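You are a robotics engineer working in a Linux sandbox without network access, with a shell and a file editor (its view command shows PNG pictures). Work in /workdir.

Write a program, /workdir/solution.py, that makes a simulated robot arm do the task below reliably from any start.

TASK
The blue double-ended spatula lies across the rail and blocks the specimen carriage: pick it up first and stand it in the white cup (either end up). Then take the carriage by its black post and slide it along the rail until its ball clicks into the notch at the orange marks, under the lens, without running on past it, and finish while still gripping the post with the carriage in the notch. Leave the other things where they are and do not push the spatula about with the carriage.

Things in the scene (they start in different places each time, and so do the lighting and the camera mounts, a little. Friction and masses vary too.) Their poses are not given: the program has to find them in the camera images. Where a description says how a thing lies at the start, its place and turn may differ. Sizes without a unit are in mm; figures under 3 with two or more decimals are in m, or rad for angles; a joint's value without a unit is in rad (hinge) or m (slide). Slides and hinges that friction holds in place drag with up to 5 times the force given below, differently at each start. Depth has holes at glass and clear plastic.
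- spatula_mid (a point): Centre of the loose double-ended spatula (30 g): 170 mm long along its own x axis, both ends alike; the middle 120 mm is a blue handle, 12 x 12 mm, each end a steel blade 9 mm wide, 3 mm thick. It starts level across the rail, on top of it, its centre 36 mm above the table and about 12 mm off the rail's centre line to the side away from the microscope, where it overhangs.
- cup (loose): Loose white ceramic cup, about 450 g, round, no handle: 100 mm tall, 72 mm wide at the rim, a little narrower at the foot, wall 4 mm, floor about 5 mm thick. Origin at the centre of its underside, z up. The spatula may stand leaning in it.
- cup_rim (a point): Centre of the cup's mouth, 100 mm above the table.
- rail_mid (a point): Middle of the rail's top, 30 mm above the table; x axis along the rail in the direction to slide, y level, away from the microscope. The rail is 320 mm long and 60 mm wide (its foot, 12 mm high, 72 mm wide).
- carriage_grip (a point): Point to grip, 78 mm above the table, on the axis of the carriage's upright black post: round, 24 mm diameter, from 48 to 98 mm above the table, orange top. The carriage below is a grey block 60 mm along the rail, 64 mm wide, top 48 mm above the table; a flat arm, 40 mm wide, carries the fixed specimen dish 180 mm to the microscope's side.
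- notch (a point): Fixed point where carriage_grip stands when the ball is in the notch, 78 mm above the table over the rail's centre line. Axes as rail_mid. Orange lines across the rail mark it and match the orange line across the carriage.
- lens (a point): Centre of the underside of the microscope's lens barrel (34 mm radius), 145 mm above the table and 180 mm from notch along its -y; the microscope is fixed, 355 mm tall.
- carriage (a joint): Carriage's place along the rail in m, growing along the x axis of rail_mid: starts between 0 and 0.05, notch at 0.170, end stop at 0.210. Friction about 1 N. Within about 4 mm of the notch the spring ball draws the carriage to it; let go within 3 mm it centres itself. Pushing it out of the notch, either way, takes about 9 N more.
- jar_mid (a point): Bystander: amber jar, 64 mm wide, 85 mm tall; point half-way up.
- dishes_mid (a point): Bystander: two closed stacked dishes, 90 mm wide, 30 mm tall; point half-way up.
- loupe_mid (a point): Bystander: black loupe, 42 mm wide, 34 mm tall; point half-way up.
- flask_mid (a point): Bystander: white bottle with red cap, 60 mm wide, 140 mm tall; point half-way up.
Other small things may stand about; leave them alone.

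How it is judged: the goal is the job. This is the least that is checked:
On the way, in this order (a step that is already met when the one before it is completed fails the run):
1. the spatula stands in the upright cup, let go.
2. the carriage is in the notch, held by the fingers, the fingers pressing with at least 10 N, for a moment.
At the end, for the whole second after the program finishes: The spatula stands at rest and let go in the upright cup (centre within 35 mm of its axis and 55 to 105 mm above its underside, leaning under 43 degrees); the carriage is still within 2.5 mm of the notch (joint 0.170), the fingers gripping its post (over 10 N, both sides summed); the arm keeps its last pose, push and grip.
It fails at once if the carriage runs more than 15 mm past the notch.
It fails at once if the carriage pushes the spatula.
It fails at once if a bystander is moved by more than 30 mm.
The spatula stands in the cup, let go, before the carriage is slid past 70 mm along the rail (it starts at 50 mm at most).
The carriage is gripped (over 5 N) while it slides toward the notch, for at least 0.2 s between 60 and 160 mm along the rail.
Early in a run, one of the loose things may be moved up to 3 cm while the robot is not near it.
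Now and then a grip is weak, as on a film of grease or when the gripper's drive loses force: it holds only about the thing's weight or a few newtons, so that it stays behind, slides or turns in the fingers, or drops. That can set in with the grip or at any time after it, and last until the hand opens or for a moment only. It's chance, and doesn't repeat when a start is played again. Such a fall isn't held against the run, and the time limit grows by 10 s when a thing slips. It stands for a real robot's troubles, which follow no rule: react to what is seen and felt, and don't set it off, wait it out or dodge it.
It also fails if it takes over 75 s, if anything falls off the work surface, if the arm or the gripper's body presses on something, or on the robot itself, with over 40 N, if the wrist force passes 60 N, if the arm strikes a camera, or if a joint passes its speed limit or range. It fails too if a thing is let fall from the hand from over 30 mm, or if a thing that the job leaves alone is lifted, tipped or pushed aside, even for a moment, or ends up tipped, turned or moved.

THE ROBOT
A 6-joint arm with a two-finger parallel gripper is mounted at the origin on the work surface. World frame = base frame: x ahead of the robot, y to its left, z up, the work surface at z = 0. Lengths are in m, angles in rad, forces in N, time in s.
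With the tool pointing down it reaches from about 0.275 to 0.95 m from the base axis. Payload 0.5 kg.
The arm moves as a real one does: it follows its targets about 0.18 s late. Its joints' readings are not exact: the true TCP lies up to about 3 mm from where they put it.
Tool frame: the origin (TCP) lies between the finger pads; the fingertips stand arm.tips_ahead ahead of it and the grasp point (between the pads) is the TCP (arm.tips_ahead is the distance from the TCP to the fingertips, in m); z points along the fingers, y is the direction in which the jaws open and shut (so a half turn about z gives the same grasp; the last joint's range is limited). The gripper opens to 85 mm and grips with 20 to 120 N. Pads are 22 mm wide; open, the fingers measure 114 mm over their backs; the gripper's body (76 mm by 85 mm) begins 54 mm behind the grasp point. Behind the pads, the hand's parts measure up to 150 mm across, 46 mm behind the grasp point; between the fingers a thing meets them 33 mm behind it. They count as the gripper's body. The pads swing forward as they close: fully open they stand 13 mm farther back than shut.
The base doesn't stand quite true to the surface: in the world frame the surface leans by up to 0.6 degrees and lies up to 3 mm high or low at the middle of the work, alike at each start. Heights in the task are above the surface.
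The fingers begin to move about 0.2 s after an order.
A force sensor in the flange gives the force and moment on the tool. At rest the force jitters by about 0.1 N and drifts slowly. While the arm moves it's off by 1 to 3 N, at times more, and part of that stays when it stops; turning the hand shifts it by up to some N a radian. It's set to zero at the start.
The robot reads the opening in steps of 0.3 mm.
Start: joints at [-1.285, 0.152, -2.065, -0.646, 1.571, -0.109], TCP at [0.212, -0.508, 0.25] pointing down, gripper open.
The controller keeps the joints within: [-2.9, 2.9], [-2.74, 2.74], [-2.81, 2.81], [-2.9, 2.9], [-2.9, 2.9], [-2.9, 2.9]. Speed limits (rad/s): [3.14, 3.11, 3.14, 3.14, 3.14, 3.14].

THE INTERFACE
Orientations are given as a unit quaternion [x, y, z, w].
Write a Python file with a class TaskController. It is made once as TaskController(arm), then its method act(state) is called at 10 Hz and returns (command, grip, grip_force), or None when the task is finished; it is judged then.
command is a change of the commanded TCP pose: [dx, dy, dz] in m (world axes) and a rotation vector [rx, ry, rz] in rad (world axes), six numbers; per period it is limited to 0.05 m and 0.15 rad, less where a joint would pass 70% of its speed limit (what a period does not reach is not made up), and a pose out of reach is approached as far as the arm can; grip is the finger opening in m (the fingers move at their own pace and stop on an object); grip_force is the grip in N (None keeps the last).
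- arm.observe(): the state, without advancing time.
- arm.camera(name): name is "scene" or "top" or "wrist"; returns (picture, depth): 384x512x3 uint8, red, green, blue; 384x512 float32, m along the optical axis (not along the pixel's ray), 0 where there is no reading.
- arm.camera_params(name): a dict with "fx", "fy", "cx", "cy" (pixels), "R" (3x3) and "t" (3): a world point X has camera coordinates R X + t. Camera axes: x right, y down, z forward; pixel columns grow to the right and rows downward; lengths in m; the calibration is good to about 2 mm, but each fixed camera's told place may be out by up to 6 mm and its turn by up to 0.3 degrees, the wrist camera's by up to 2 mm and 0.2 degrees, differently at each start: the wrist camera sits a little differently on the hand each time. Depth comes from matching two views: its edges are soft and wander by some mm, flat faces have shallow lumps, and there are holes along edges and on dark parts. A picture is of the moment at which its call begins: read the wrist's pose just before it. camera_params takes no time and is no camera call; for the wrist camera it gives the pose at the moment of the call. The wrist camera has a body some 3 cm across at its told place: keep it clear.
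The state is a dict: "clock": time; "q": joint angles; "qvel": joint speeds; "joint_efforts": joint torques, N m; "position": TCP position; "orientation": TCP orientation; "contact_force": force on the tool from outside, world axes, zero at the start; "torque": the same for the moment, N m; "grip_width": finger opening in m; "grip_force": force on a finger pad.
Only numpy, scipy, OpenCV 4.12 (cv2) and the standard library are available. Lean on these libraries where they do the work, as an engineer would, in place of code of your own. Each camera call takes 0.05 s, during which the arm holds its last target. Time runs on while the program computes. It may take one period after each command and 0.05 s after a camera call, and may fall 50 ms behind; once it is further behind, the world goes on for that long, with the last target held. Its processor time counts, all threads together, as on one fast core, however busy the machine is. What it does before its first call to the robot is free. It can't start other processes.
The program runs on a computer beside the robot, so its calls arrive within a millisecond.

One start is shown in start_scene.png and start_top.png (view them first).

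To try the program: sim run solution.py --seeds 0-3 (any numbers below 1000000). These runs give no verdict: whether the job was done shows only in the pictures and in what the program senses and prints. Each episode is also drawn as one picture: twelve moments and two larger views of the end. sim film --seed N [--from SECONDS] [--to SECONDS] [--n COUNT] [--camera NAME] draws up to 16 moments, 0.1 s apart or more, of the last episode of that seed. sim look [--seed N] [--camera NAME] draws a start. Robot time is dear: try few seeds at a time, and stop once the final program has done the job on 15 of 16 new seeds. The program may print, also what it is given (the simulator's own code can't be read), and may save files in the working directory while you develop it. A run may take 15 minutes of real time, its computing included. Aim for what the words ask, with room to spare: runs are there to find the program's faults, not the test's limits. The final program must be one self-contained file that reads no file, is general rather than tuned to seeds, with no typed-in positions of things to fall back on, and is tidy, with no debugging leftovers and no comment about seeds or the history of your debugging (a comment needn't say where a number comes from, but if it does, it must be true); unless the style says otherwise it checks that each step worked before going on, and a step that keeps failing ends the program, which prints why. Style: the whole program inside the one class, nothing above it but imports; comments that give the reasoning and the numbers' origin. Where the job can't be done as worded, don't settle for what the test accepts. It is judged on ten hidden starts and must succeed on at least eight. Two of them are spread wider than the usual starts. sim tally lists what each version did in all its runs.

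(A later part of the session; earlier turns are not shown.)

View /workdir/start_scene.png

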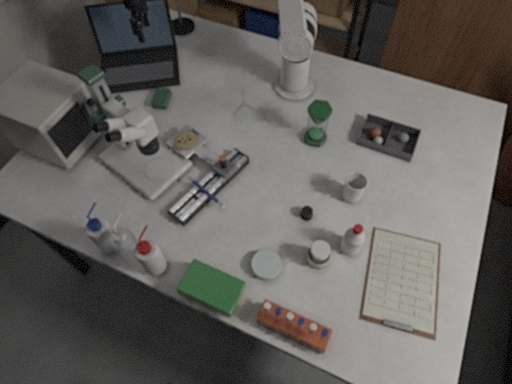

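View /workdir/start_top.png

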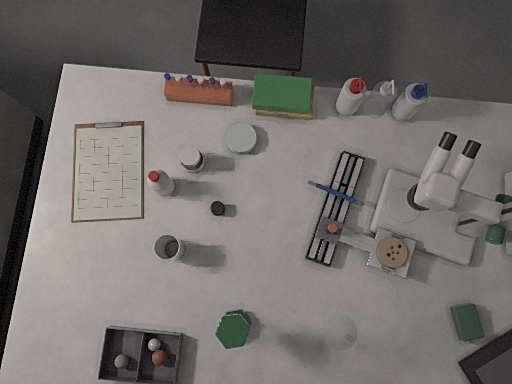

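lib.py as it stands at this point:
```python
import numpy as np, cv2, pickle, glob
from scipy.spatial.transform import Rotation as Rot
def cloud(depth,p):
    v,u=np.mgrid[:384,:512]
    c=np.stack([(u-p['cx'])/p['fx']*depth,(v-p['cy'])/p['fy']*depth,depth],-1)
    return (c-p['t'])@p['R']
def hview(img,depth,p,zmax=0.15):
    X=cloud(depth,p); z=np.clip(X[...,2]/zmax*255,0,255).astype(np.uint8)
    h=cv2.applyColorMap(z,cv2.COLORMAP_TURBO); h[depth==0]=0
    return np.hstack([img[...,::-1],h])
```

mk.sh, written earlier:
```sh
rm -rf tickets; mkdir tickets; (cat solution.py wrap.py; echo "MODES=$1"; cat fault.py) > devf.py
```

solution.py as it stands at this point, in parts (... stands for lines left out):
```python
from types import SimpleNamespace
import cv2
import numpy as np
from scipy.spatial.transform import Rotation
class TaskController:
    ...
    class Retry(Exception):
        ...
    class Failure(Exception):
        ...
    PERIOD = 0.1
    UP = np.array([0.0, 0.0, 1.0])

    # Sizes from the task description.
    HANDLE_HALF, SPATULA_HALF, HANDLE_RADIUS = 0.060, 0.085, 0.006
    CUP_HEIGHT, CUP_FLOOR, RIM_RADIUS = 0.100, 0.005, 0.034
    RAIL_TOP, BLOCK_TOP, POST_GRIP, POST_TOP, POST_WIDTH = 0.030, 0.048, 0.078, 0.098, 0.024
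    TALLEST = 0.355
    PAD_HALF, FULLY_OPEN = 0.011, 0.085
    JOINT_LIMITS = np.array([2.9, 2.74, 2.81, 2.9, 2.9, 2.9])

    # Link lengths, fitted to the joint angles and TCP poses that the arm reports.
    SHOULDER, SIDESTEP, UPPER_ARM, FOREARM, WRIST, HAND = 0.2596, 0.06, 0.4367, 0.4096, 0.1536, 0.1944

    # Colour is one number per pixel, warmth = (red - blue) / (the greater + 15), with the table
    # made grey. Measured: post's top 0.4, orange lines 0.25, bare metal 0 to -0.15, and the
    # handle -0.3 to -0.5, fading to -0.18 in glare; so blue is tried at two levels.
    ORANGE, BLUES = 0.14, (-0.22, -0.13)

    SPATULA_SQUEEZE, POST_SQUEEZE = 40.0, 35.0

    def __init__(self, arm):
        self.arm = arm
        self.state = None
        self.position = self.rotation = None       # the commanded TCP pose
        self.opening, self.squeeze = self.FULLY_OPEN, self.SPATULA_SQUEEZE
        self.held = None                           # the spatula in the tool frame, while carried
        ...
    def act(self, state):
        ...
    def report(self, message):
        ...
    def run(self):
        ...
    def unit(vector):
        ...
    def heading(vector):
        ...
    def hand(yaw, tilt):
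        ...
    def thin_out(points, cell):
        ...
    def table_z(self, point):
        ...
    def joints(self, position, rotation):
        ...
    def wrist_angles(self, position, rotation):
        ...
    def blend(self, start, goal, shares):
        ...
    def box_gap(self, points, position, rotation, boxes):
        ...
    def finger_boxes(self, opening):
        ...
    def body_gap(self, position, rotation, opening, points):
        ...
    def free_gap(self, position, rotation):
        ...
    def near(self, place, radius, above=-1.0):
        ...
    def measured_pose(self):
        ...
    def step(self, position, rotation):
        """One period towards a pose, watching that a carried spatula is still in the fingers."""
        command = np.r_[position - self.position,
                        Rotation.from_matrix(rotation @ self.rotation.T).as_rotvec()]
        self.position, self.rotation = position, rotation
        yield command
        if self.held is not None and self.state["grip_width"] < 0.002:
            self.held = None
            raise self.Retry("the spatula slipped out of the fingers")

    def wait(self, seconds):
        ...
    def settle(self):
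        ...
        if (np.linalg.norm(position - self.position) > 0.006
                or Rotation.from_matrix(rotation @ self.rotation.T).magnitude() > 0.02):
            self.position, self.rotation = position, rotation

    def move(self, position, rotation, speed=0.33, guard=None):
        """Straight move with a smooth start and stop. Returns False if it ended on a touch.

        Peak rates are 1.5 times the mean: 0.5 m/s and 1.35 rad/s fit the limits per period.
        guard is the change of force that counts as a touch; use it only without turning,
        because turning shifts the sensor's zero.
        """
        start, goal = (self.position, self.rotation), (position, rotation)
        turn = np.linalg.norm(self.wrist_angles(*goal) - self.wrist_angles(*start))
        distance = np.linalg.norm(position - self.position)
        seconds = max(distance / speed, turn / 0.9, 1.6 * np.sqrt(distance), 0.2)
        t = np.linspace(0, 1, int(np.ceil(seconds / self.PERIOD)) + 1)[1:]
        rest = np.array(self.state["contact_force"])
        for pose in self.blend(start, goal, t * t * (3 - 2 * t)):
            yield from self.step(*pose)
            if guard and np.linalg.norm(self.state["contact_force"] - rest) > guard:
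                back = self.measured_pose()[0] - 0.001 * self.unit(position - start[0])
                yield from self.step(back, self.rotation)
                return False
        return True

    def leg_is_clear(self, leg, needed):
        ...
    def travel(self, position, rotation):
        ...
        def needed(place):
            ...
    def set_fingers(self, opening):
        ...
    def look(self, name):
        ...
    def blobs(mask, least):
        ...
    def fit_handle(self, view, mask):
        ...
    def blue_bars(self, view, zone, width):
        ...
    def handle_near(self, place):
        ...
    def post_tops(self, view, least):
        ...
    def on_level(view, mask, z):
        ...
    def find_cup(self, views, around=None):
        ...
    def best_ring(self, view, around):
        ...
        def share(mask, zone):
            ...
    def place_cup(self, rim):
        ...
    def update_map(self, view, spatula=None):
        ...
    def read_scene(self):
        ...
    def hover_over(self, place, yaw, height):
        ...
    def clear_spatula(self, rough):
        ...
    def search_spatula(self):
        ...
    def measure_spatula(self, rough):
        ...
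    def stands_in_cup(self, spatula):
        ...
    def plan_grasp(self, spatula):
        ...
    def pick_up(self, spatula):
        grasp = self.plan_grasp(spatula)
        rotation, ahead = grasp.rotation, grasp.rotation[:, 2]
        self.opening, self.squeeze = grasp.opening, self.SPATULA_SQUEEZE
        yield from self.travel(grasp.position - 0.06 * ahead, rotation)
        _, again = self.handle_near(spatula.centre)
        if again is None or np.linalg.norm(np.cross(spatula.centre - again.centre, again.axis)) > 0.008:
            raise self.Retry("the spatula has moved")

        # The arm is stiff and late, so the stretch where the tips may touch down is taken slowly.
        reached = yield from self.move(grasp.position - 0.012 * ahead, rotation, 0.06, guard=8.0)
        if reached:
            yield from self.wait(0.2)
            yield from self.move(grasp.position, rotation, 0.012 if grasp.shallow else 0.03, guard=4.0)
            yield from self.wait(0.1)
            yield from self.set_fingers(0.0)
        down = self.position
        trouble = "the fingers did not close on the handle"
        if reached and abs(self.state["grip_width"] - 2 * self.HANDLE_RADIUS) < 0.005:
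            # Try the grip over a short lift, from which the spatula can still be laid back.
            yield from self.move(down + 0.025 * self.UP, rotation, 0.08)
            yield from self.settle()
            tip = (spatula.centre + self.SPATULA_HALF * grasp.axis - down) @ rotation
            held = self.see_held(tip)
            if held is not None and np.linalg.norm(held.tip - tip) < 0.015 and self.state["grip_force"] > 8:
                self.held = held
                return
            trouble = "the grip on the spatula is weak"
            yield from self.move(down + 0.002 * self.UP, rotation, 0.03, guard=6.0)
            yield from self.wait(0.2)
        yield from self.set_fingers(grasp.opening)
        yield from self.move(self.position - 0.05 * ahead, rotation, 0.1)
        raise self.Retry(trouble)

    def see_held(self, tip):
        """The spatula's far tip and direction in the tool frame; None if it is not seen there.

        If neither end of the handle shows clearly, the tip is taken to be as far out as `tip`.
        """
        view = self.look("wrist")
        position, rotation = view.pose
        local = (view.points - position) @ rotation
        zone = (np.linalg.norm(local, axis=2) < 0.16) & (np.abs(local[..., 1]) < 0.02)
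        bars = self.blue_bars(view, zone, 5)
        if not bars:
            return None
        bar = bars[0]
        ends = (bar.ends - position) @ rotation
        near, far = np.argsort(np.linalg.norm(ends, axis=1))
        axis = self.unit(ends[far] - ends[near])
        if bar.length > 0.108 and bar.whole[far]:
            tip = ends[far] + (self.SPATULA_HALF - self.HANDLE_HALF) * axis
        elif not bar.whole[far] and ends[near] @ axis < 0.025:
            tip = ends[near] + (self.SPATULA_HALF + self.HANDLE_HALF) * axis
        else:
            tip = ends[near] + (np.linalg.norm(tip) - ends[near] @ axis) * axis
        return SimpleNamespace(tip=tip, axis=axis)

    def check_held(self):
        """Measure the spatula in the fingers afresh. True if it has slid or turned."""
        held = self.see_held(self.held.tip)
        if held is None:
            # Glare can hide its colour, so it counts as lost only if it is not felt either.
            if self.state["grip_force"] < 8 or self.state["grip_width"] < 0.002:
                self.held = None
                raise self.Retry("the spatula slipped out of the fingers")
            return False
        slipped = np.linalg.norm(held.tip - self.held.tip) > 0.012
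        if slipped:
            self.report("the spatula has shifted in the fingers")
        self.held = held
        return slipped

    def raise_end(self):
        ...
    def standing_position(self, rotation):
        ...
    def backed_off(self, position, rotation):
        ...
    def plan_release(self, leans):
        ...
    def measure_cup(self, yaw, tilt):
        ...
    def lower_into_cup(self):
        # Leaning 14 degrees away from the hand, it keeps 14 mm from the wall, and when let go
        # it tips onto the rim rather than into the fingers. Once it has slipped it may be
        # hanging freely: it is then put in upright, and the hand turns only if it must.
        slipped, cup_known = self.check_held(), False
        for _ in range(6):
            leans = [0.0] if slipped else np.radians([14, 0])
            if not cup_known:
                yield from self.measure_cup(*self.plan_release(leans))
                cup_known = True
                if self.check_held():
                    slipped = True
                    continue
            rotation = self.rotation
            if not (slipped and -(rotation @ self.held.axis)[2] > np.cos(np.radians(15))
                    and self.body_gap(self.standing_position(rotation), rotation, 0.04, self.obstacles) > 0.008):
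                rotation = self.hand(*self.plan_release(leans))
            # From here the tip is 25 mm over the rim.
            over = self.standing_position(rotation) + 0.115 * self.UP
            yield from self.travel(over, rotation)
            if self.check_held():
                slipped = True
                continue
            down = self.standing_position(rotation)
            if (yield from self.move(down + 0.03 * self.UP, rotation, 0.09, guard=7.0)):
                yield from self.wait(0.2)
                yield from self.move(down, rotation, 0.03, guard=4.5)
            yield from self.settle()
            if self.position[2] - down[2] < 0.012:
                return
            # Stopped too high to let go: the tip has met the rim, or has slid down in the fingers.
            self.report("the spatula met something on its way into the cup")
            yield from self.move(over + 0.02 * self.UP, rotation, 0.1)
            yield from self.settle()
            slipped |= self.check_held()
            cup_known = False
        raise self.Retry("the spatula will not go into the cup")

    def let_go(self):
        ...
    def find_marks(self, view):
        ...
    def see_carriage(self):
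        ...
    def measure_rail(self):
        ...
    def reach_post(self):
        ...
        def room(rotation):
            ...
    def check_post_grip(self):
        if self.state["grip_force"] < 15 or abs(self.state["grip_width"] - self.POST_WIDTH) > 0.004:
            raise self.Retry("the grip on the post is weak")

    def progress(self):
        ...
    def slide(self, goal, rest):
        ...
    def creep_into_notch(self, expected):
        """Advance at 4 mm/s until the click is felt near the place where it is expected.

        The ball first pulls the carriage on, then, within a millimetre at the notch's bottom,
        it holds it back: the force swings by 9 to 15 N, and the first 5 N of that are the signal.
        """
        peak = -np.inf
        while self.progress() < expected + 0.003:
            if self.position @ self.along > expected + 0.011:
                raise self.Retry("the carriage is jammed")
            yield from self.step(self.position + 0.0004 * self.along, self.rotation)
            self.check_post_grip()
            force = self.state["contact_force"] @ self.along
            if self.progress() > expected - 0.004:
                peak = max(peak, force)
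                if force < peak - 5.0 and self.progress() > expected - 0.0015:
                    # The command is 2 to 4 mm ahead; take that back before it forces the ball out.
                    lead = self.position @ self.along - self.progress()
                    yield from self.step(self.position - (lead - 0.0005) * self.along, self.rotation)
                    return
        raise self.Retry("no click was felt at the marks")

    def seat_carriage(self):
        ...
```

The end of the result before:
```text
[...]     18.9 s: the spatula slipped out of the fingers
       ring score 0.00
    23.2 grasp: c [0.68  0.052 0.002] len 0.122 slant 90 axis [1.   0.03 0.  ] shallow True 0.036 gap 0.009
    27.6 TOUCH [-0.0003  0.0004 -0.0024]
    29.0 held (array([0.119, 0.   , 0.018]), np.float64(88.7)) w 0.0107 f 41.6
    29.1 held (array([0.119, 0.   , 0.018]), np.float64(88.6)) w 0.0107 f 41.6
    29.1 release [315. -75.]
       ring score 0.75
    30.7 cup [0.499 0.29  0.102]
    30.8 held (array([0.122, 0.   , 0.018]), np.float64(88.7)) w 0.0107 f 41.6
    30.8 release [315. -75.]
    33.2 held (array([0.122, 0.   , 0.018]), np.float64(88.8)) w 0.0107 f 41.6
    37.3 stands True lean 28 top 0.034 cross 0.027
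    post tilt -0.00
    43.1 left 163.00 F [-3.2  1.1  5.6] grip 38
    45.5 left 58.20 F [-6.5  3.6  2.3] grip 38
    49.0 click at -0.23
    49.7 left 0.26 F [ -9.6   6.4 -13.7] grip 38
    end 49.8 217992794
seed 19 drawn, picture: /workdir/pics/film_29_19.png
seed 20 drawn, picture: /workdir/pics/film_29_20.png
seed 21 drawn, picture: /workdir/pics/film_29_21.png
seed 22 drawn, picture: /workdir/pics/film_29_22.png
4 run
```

```bash
cd /workdir; python3 - <<'E'
from lib import *
log,sh,info=pickle.load(open('data/r_217992794.pkl','rb'))
for st,p,o in log:
    t=st['clock']
    if 6<t<9.2 or 26.8<t<28.6 or np.abs(st['qvel']).max()>1.6: print('%.1f'%t,(st['position']*1e3).round(1),st['contact_force'].round(1),'w %.1f f %.1f'%(st['grip_width']*1e3,st['grip_force']),st['qvel'].round(1))
E
sim film --seed 22 --from 6.2 --to 9.2 --n 16 --camera wrist
```

```text
6.0 [665.6  24.8  46.8] [-0.9  0.9  1.4] w 35.9 f 0.0 [-0.   0.  -0.  -0.1 -0.  -0. ]
6.2 [665.   22.8  44.2] [-0.9  0.7  1.1] w 35.9 f 0.0 [-0.   0.  -0.  -0.1 -0.  -0. ]
6.2 [664.5  20.8  41.5] [-0.4  0.9  0.7] w 35.9 f 0.0 [-0.   0.  -0.  -0.1 -0.  -0. ]
6.3 [664.1  19.5  39.7] [-0.8  0.4  1.2] w 35.9 f 0.0 [-0.  0. -0. -0. -0. -0.]
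6.5 [664.1  18.9  39.1] [-0.7  0.3  1.4] w 35.9 f 0.0 [-0.  0. -0. -0. -0. -0.]
6.5 [664.2  18.9  39.2] [-0.9  0.5  0.8] w 35.9 f 0.0 [-0. -0. -0. -0.  0. -0.]
6.7 [664.3  18.9  39.2] [-0.6  0.1  0.8] w 22.6 f 0.0 [-0.  0.  0.  0.  0. -0.]
6.8 [664.4  18.8  39.3] [-0.6  0.4  1.2] w 11.0 f 44.1 [ 0.  0.  0. -0. -0. -0.]
6.8 [664.4  18.8  39.3] [-0.   0.2  0.9] w 11.0 f 44.1 [-0. -0. -0.  0.  0. -0.]
7.0 [664.3  18.8  39.3] [-0.4  0.8  0.8] w 11.0 f 44.2 [-0. -0.  0.  0. -0.  0.]
7.0 [664.1  18.8  39.2] [-0.5  0.6  0.6] w 12.0 f 3.2 [ 0.  -0.  -0.   0.1  0.  -0. ]
7.2 [662.6  18.6  42.4] [-0.9  0.2  0.6] w 12.0 f 2.2 [-0.  -0.1 -0.   0.1 -0.  -0. ]
7.2 [663.4  18.7  52. ] [-0.7  0.3  0.5] w 12.0 f 1.5 [ 0.  -0.2  0.   0.1 -0.   0. ]
7.3 [664.6  18.8  60.7] [-1.  -0.3  0.6] w 11.6 f 1.3 [-0.  -0.1 -0.   0.1  0.  -0. ]
7.5 [664.8  18.9  64.1] [-0.7  0.3  0.5] w 0.6 f 0.0 [ 0. -0. -0.  0.  0.  0.]
7.5 [664.5  18.9  64.1] [-1.1  0.3  0.2] w 0.0 f 0.0 [0. 0. 0. 0. 0. 0.]
7.7 [664.3  18.8  63.9] [-0.8  0.3  0.6] w 0.0 f 0.0 [-0. -0. -0.  0.  0.  0.]
7.8 [664.1  18.8  63.8] [-0.7  0.8  0.4] w 0.0 f 0.0 [ 0. -0.  0.  0. -0.  0.]
7.9 [664.1  18.8  63.8] [-0.7  0.4  0.4] w 0.0 f 0.0 [ 0.  0.  0. -0.  0. -0.]
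8.0 [664.7  18.9  62.3] [-1.3  0.6  1.3] w 0.0 f 0.0 [ 0.   0.1  0.  -0.1  0.  -0. ]
8.1 [664.3  18.8  57.2] [-0.9  0.3  1.6] w 0.0 f 0.1 [-0.   0.1  0.  -0.1 -0.   0. ]
8.2 [663.7  18.7  51.5] [-1.   0.6  1.5] w 0.0 f 0.1 [ 0.   0.1  0.  -0.1 -0.   0. ]
8.3 [663.9  18.6  47.7] [-2.3  4.1 15.9] w 0.0 f 7.6 [-0.   0.1  0.  -0.1 -0.  -0. ]
8.4 [665.6  18.4  47.4] [-2.4  4.2 17.5] w 0.0 f 7.9 [-0.  0.  0. -0.  0.  0.]
8.5 [665.6  18.5  47.4] [-2.1  3.7 15.8] w -0.0 f 7.4 [-0. -0. -0. -0.  0. -0.]
8.6 [665.4  18.5  47.6] [-1.   4.  11.1] w -0.0 f 5.2 [ 0. -0. -0.  0.  0. -0.]
8.7 [665.3  18.5  47.7] [-0.4  3.4  9.3] w -0.0 f 4.7 [ 0. -0. -0.  0.  0. -0.]
8.8 [665.2  18.5  47.7] [0.  3.8 9.6] w -0.0 f 4.7 [-0.  0.  0.  0. -0. -0.]
8.9 [665.3  18.4  47.8] [0.9 2.7 9.2] w 13.2 f 4.2 [-0. -0. -0.  0. -0. -0.]
9.0 [664.5  18.3  47. ] [-0.3  0.4  0.6] w 28.4 f 0.0 [-0.   0.  -0.   0.1  0.  -0. ]
9.1 [664.1  17.9  46.7] [-0.7  0.2  1.1] w 35.9 f 0.0 [-0.  0. -0.  0.  0. -0.]
18.1 [650.7  53.   59.3] [ 1.1 -1.2 -1.2] w 10.7 f 41.7 [ 0.  -0.8  0.1  1.9 -0.   0. ]
18.1 [651.7  53.1  75. ] [ 1.  -1.3  0. ] w 10.7 f 41.7 [ 0.  -0.7  0.3  2.1 -0.   0. ]
18.2 [653.1  53.1  91.4] [ 1.4 -1.2 -0.3] w 12.0 f 0.0 [ 0.  -0.5  0.5  2.  -0.  -0. ]
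26.9 [639.9  50.4  28.3] [ 2.1 -0.7  0.3] w 35.9 f 0.0 [-0.  0.  0. -0.  0.  0.]
26.9 [639.9  50.4  27.2] [ 1.9 -1.   0.2] w 35.9 f 0.0 [ 0.  0.  0. -0.  0.  0.]
27.1 [639.9  50.4  25.9] [ 2.  -1.  -0.1] w 35.9 f 0.0 [-0.  0.  0. -0.  0. -0.]
27.1 [639.9  50.4  24.4] [ 2.6 -0.7  0.1] w 35.9 f 0.0 [ 0.  0.  0. -0.  0.  0.]
27.2 [639.9  50.4  22.9] [ 2.1 -0.7  0.2] w 35.9 f 0.0 [-0.  0.  0. -0.  0.  0.]
27.4 [640.   50.4  21.3] [ 2.1 -1.1  0.2] w 35.9 f 0.0 [-0.  0.  0. -0. -0. -0.]
27.4 [640.   50.4  19.8] [ 2.  -0.8  0.1] w 35.9 f 0.0 [ 0.  0.  0. -0. -0. -0.]
27.6 [640.   50.4  18.6] [-3.4 -1.8  9.2] w 35.9 f 4.4 [-0.  0. -0. -0.  0. -0.]
27.6 [640.1  50.5  18.6] [-9.6 -2.4 15.4] w 35.9 f 7.6 [-0.  0. -0.  0.  0. -0.]
27.8 [640.1  50.5  18.6] [-9.1 -2.4 15.3] w 35.9 f 7.6 [-0. -0.  0. -0.  0. -0.]
27.9 [640.1  50.5  18.6] [-8.9 -2.1 15.5] w 35.9 f 7.5 [-0. -0.  0.  0.  0. -0.]
27.9 [640.1  50.5  18.6] [-8.6 -1.9 15.4] w 35.9 f 7.5 [ 0.  0.  0. -0.  0. -0.]
28.1 [641.7  52.1  19.6] [0.3 4.5 8.3] w 22.9 f 4.0 [-0.  0.  0.  0. -0.  0.]
28.1 [642.3  51.6  20. ] [-1.1  2.6 13.9] w 10.7 f 44.8 [-0. -0.  0.  0.  0.  0.]
28.2 [642.3  51.6  20. ] [-0.8  2.6 10.6] w 10.7 f 43.8 [-0.  0. -0. -0.  0. -0.]
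28.4 [642.3  51.6  20. ] [-1.   2.5 10.3] w 10.7 f 43.8 [-0.  0.  0.  0. -0.  0.]
28.4 [642.   51.2  20.1] [ 2.4 -0.3  0.6] w 10.7 f 42.0 [-0.  -0.  -0.   0.1 -0.1 -0. ]
28.6 [641.2  50.4  23.8] [ 2.4 -0.6 -1. ] w 10.7 f 41.6 [-0.  -0.2 -0.   0.1 -0.   0. ]
picture: /workdir/pics/part_0_22.png
```

```bash
cd /workdir; python3 - <<'E'
s=open('solution.py').read()
def rep(a,b,n=1):
    global s
    assert s.count(a)==1,(a,s.count(a))
    s=s.replace(a,b)
def between(a,b,new):
    global s
    i=s.index(a);j=s.index(b,i);s=s[:i]+new+s[j:]
between("        down = self.position\n        trouble","    def see_held",'''        down = self.position
        trouble = "the fingers did not close on the handle"
        if reached and abs(self.state["grip_width"] - 2 * self.HANDLE_RADIUS) < 0.005:
            # Try the grip over a short lift, from which the spatula can still be laid back.
            # It counts as held from here, so that the hand stops at once if the fingers run shut.
            tip = (spatula.centre + self.SPATULA_HALF * grasp.axis - down) @ rotation
            self.held = SimpleNamespace(tip=tip, axis=grasp.axis @ rotation)
            if self.state["grip_force"] > self.WEAK:
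                yield from self.move(down + 0.025 * self.UP, rotation, 0.08)
                yield from self.settle()
                seen = self.see_held(tip)
                if seen and np.linalg.norm(seen.tip - tip) < 0.015 and self.state["grip_force"] > self.WEAK:
                    self.held = seen
                    return
                yield from self.move(down + 0.006 * self.UP, rotation, 0.03, guard=5.0)
                yield from self.wait(0.2)
            self.held = None
            trouble = "the grip on the spatula is weak"
        yield from self.set_fingers(grasp.opening)
        yield from self.move(self.position - 0.05 * ahead, rotation, 0.1)
        raise self.Retry(trouble)

''')
rep('''    SPATULA_SQUEEZE, POST_SQUEEZE = 40.0, 35.0
''','''    # A sound grip reads about what was ordered and a failing one a few newtons. The post must
    # be held with over 10 N, so 15 N divides the two with room to spare.
    SPATULA_SQUEEZE, POST_SQUEEZE, WEAK = 40.0, 35.0, 15.0
''')
rep('self.state["grip_force"] < 8 or self.state["grip_width"] < 0.002:','self.state["grip_force"] < self.WEAK or self.state["grip_width"] < self.EMPTY:')
rep('self.state["grip_force"] < 15 or','self.state["grip_force"] < self.WEAK or')
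rep('self.state["grip_width"] < 0.002:','self.state["grip_width"] < self.EMPTY:')
rep('''    PAD_HALF, FULLY_OPEN = 0.011, 0.085
''','''    PAD_HALF, FULLY_OPEN = 0.011, 0.085
    EMPTY = 0.002       # an opening less than the blade's 3 mm: nothing is in the fingers
''')
rep('''        Peak rates are 1.5 times the mean: 0.5 m/s and 1.35 rad/s fit the limits per period.
''','''        Peak rates are 1.5 times the mean: 0.5 m/s and 1.35 rad/s for the tool and 1.65 rad/s
        for a joint, all within what the controller passes on uncut.
''')
rep('''        t = np.linspace(0, 1, int(np.ceil(seconds''','''        q = self.joints(*goal)
        if q is not None:
            seconds = max(seconds, np.abs(q - self.state["q"]).max() / 1.1)
        t = np.linspace(0, 1, int(np.ceil(seconds''')
rep('''                back = self.measured_pose()[0] - 0.001 * self.unit(position - start[0])
''','''                # The joints' friction keeps up the push until the command is some 3 mm back.
                back = self.measured_pose()[0] - 0.003 * self.unit(position - start[0])
''')
rep("if self.position[2] - down[2] < 0.012:","if self.position[2] - down[2] < 0.014:")
rep("self.progress() > expected - 0.0015:","self.progress() > expected - 0.002:")
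rep("> 0.0017:","> 0.002:")
rep("the force swings by 9 to 15 N, and the first 5 N of that are the signal.","the force swings by up to twice 9 N, and the first 5 N are the signal.")
rep("The command is 2 to 4 mm ahead;","The command is some mm ahead;")
open('solution.py','w').write(s)
E
sh mk.sh "[('held',1.9,30,0.0117),('held',1.9,30,0.0112),('held',2.4,30,0.0119)]"; sim run devf.py --seeds 22-25
```

```text
seed 22: ran (28.56 s, 0.16 s of it while the program computed)
  peaks (forces smoothed over 0.04 s; joint_speed as a share of its limit): {'wrist_N': 17.15, 'joint_speed': 0.42}
  printed:
    MODE ('held', 1.9, 30, 0.0112)
    0.1 cup [0.474 0.304 0.1  ]
       ring score 0.00
    3.5 grasp: c [ 0.656 -0.025  0.031] len 0.122 slant 50 axis [-0.18 -0.98 -0.01] shallow False 0.036 gap 0.025
    7.5 held (array([ 0.097, -0.001,  0.09 ]), np.float64(49.4)) w 0.0110 f 44.1
    8.8 held (array([ 0.097, -0.001,  0.09 ]), np.float64(49.5)) w 0.0110 f 44.0
    8.8 release [270. -35.]
       ring score 0.59
    10.3 cup [0.5   0.289 0.102]
    10.3 held (array([ 0.096, -0.001,  0.088]), np.float64(49.8)) w 0.0113 f 33.0
    10.4 release [270. -36.]
    11.8 held (array([ 0.096, -0.001,  0.088]), np.float64(49.8)) w 0.0113 f 33.0
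    16.1 stands True lean 26 top 0.036 cross 0.028
    post tilt -0.00
    20.5 left 163.07 F [-3.6  1.8  6.1] grip 38
    22.9 left 58.53 F [-6.2  4.2  1.5] grip 38
    26.5 click at -0.16
    27.2 left 0.25 F [ -7.3   7.4 -11.2] grip 38
    end 27.3 218232595
seed 23: ran (35.78 s, 0.13 s of it while the program computed)
  peaks (forces smoothed over 0.04 s; joint_speed as a share of its limit): {'wrist_N': 15.75, 'joint_speed': 0.44}
  printed:
    MODE ('held', 2.4, 30, 0.0119)
    0.1 cup [0.377 0.345 0.1  ]
       ring score 0.00
    3.6 grasp: c [0.542 0.093 0.035] len 0.122 slant 50 axis [-0.02 -1.   -0.02] shallow False 0.036 gap 0.028
    7.5 held (array([ 0.085, -0.001,  0.104]), np.float64(42.4)) w 0.0110 f 44.9
    8.3 TOUCH [-0.0002  0.0009 -0.0072]
    9.7 s: the grip on the spatula is weak
       ring score 0.00
    11.5 grasp: c [0.543 0.093 0.035] len 0.122 slant 50 axis [-0.03 -1.   -0.02] shallow False 0.036 gap 0.030
    15.4 held (array([ 0.097, -0.   ,  0.091]), np.float64(49.6)) w 0.0110 f 43.7
    16.6 held (array([ 0.097, -0.   ,  0.09 ]), np.float64(49.7)) w 0.0110 f 43.6
    16.6 release [292. -36.]
       ring score 0.75
    18.1 cup [0.396 0.317 0.105]
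    18.1 held (array([ 0.095, -0.   ,  0.088]), np.float64(49.8)) w 0.0110 f 43.6
    18.2 release [292. -36.]
    19.6 held (array([ 0.096, -0.   ,  0.089]), np.float64(49.9)) w 0.0110 f 43.6
    23.9 stands True lean 26 top 0.036 cross 0.028
    post tilt -0.00
    28.3 left 136.91 F [-3.4 -2.9  5.1] grip 38
    30.2 left 58.71 F [-6.7 -2.   2.2] grip 38
    33.7 click at -0.34
    34.4 left 0.43 F [ -7.1   0.1 -11.7] grip 38
    end 34.5 218232615
seed 24: ran (28.38 s, 0.18 s of it while the program computed)
  peaks (forces smoothed over 0.04 s; joint_speed as a share of its limit): {'wrist_N': 18.48, 'joint_speed': 0.39}
  printed:
    MODE ('held', 1.9, 30, 0.0117)
    0.1 cup [0.653 0.219 0.1  ]
       ring score 0.00
    3.1 grasp: c [ 0.56  -0.1    0.032] len 0.120 slant 50 axis [ 0.11 -0.99 -0.02] shallow False 0.036 gap 0.026
    7.2 held (array([ 0.097, -0.003,  0.089]), np.float64(49.8)) w 0.0110 f 43.8
    8.6 held (array([ 0.096, -0.003,  0.088]), np.float64(49.9)) w 0.0110 f 43.7
    8.7 release [292. -36.]
       ring score 0.80
    10.6 cup [0.648 0.191 0.1  ]
    10.6 held (array([ 0.096, -0.003,  0.087]), np.float64(50.2)) w 0.0116 f 11.8
    10.7 release [292. -36.]
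    12.5 held (array([ 0.096, -0.003,  0.088]), np.float64(50.1)) w 0.0116 f 11.8
    16.8 stands True lean 26 top 0.035 cross 0.027
    post tilt -0.00
    21.1 left 132.55 F [-1.   0.5  2. ] grip 38
    22.9 left 58.77 F [-4.9 -1.2 -1.3] grip 39
    26.3 click at -0.56
    27.0 left 0.56 F [-4.6 -5.4 -8.1] grip 39
    end 27.1 218233029
seed 25: ran (29.2 s, 0.3 s of it while the program computed)
  peaks (forces smoothed over 0.04 s; joint_speed as a share of its limit): {'wrist_N': 18.76, 'joint_speed': 0.43}
  printed:
    MODE ('held', 1.9, 30, 0.0117)
    0.1 cup [0.481 0.224 0.1  ]
       ring score 0.00
    3.7 grasp: c [0.65  0.    0.032] len 0.122 slant 50 axis [-0.16 -0.99 -0.01] shallow False 0.036 gap 0.025
    7.7 held (array([ 0.097, -0.002,  0.09 ]), np.float64(49.8)) w 0.0110 f 44.0
    9.0 held (array([ 0.096, -0.003,  0.088]), np.float64(49.8)) w 0.0110 f 43.9
    9.1 release [270. -36.]
       ring score 0.62
    10.9 cup [0.505 0.216 0.102]
    10.9 held (array([ 0.096, -0.003,  0.087]), np.float64(50.1)) w 0.0116 f 12.3
    11.0 release [270. -36.]
    12.8 held (array([ 0.096, -0.003,  0.088]), np.float64(50.1)) w 0.0116 f 12.3
    17.0 stands True lean 26 top 0.036 cross 0.028
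    post tilt -0.00
    21.4 left 159.70 F [-2.5  0.6  4.2] grip 38
    23.8 left 57.83 F [-6.3  2.9  2.5] grip 39
    27.1 click at -0.60
    27.8 left 0.54 F [ -7.3   6.2 -11.5] grip 38
    end 27.9 218232560
seed 22 drawn, picture: /workdir/pics/film_33_22.png
seed 23 drawn, picture: /workdir/pics/film_33_23.png
seed 24 drawn, picture: /workdir/pics/film_33_24.png
seed 25 drawn, picture: /workdir/pics/film_33_25.png
4 run
```

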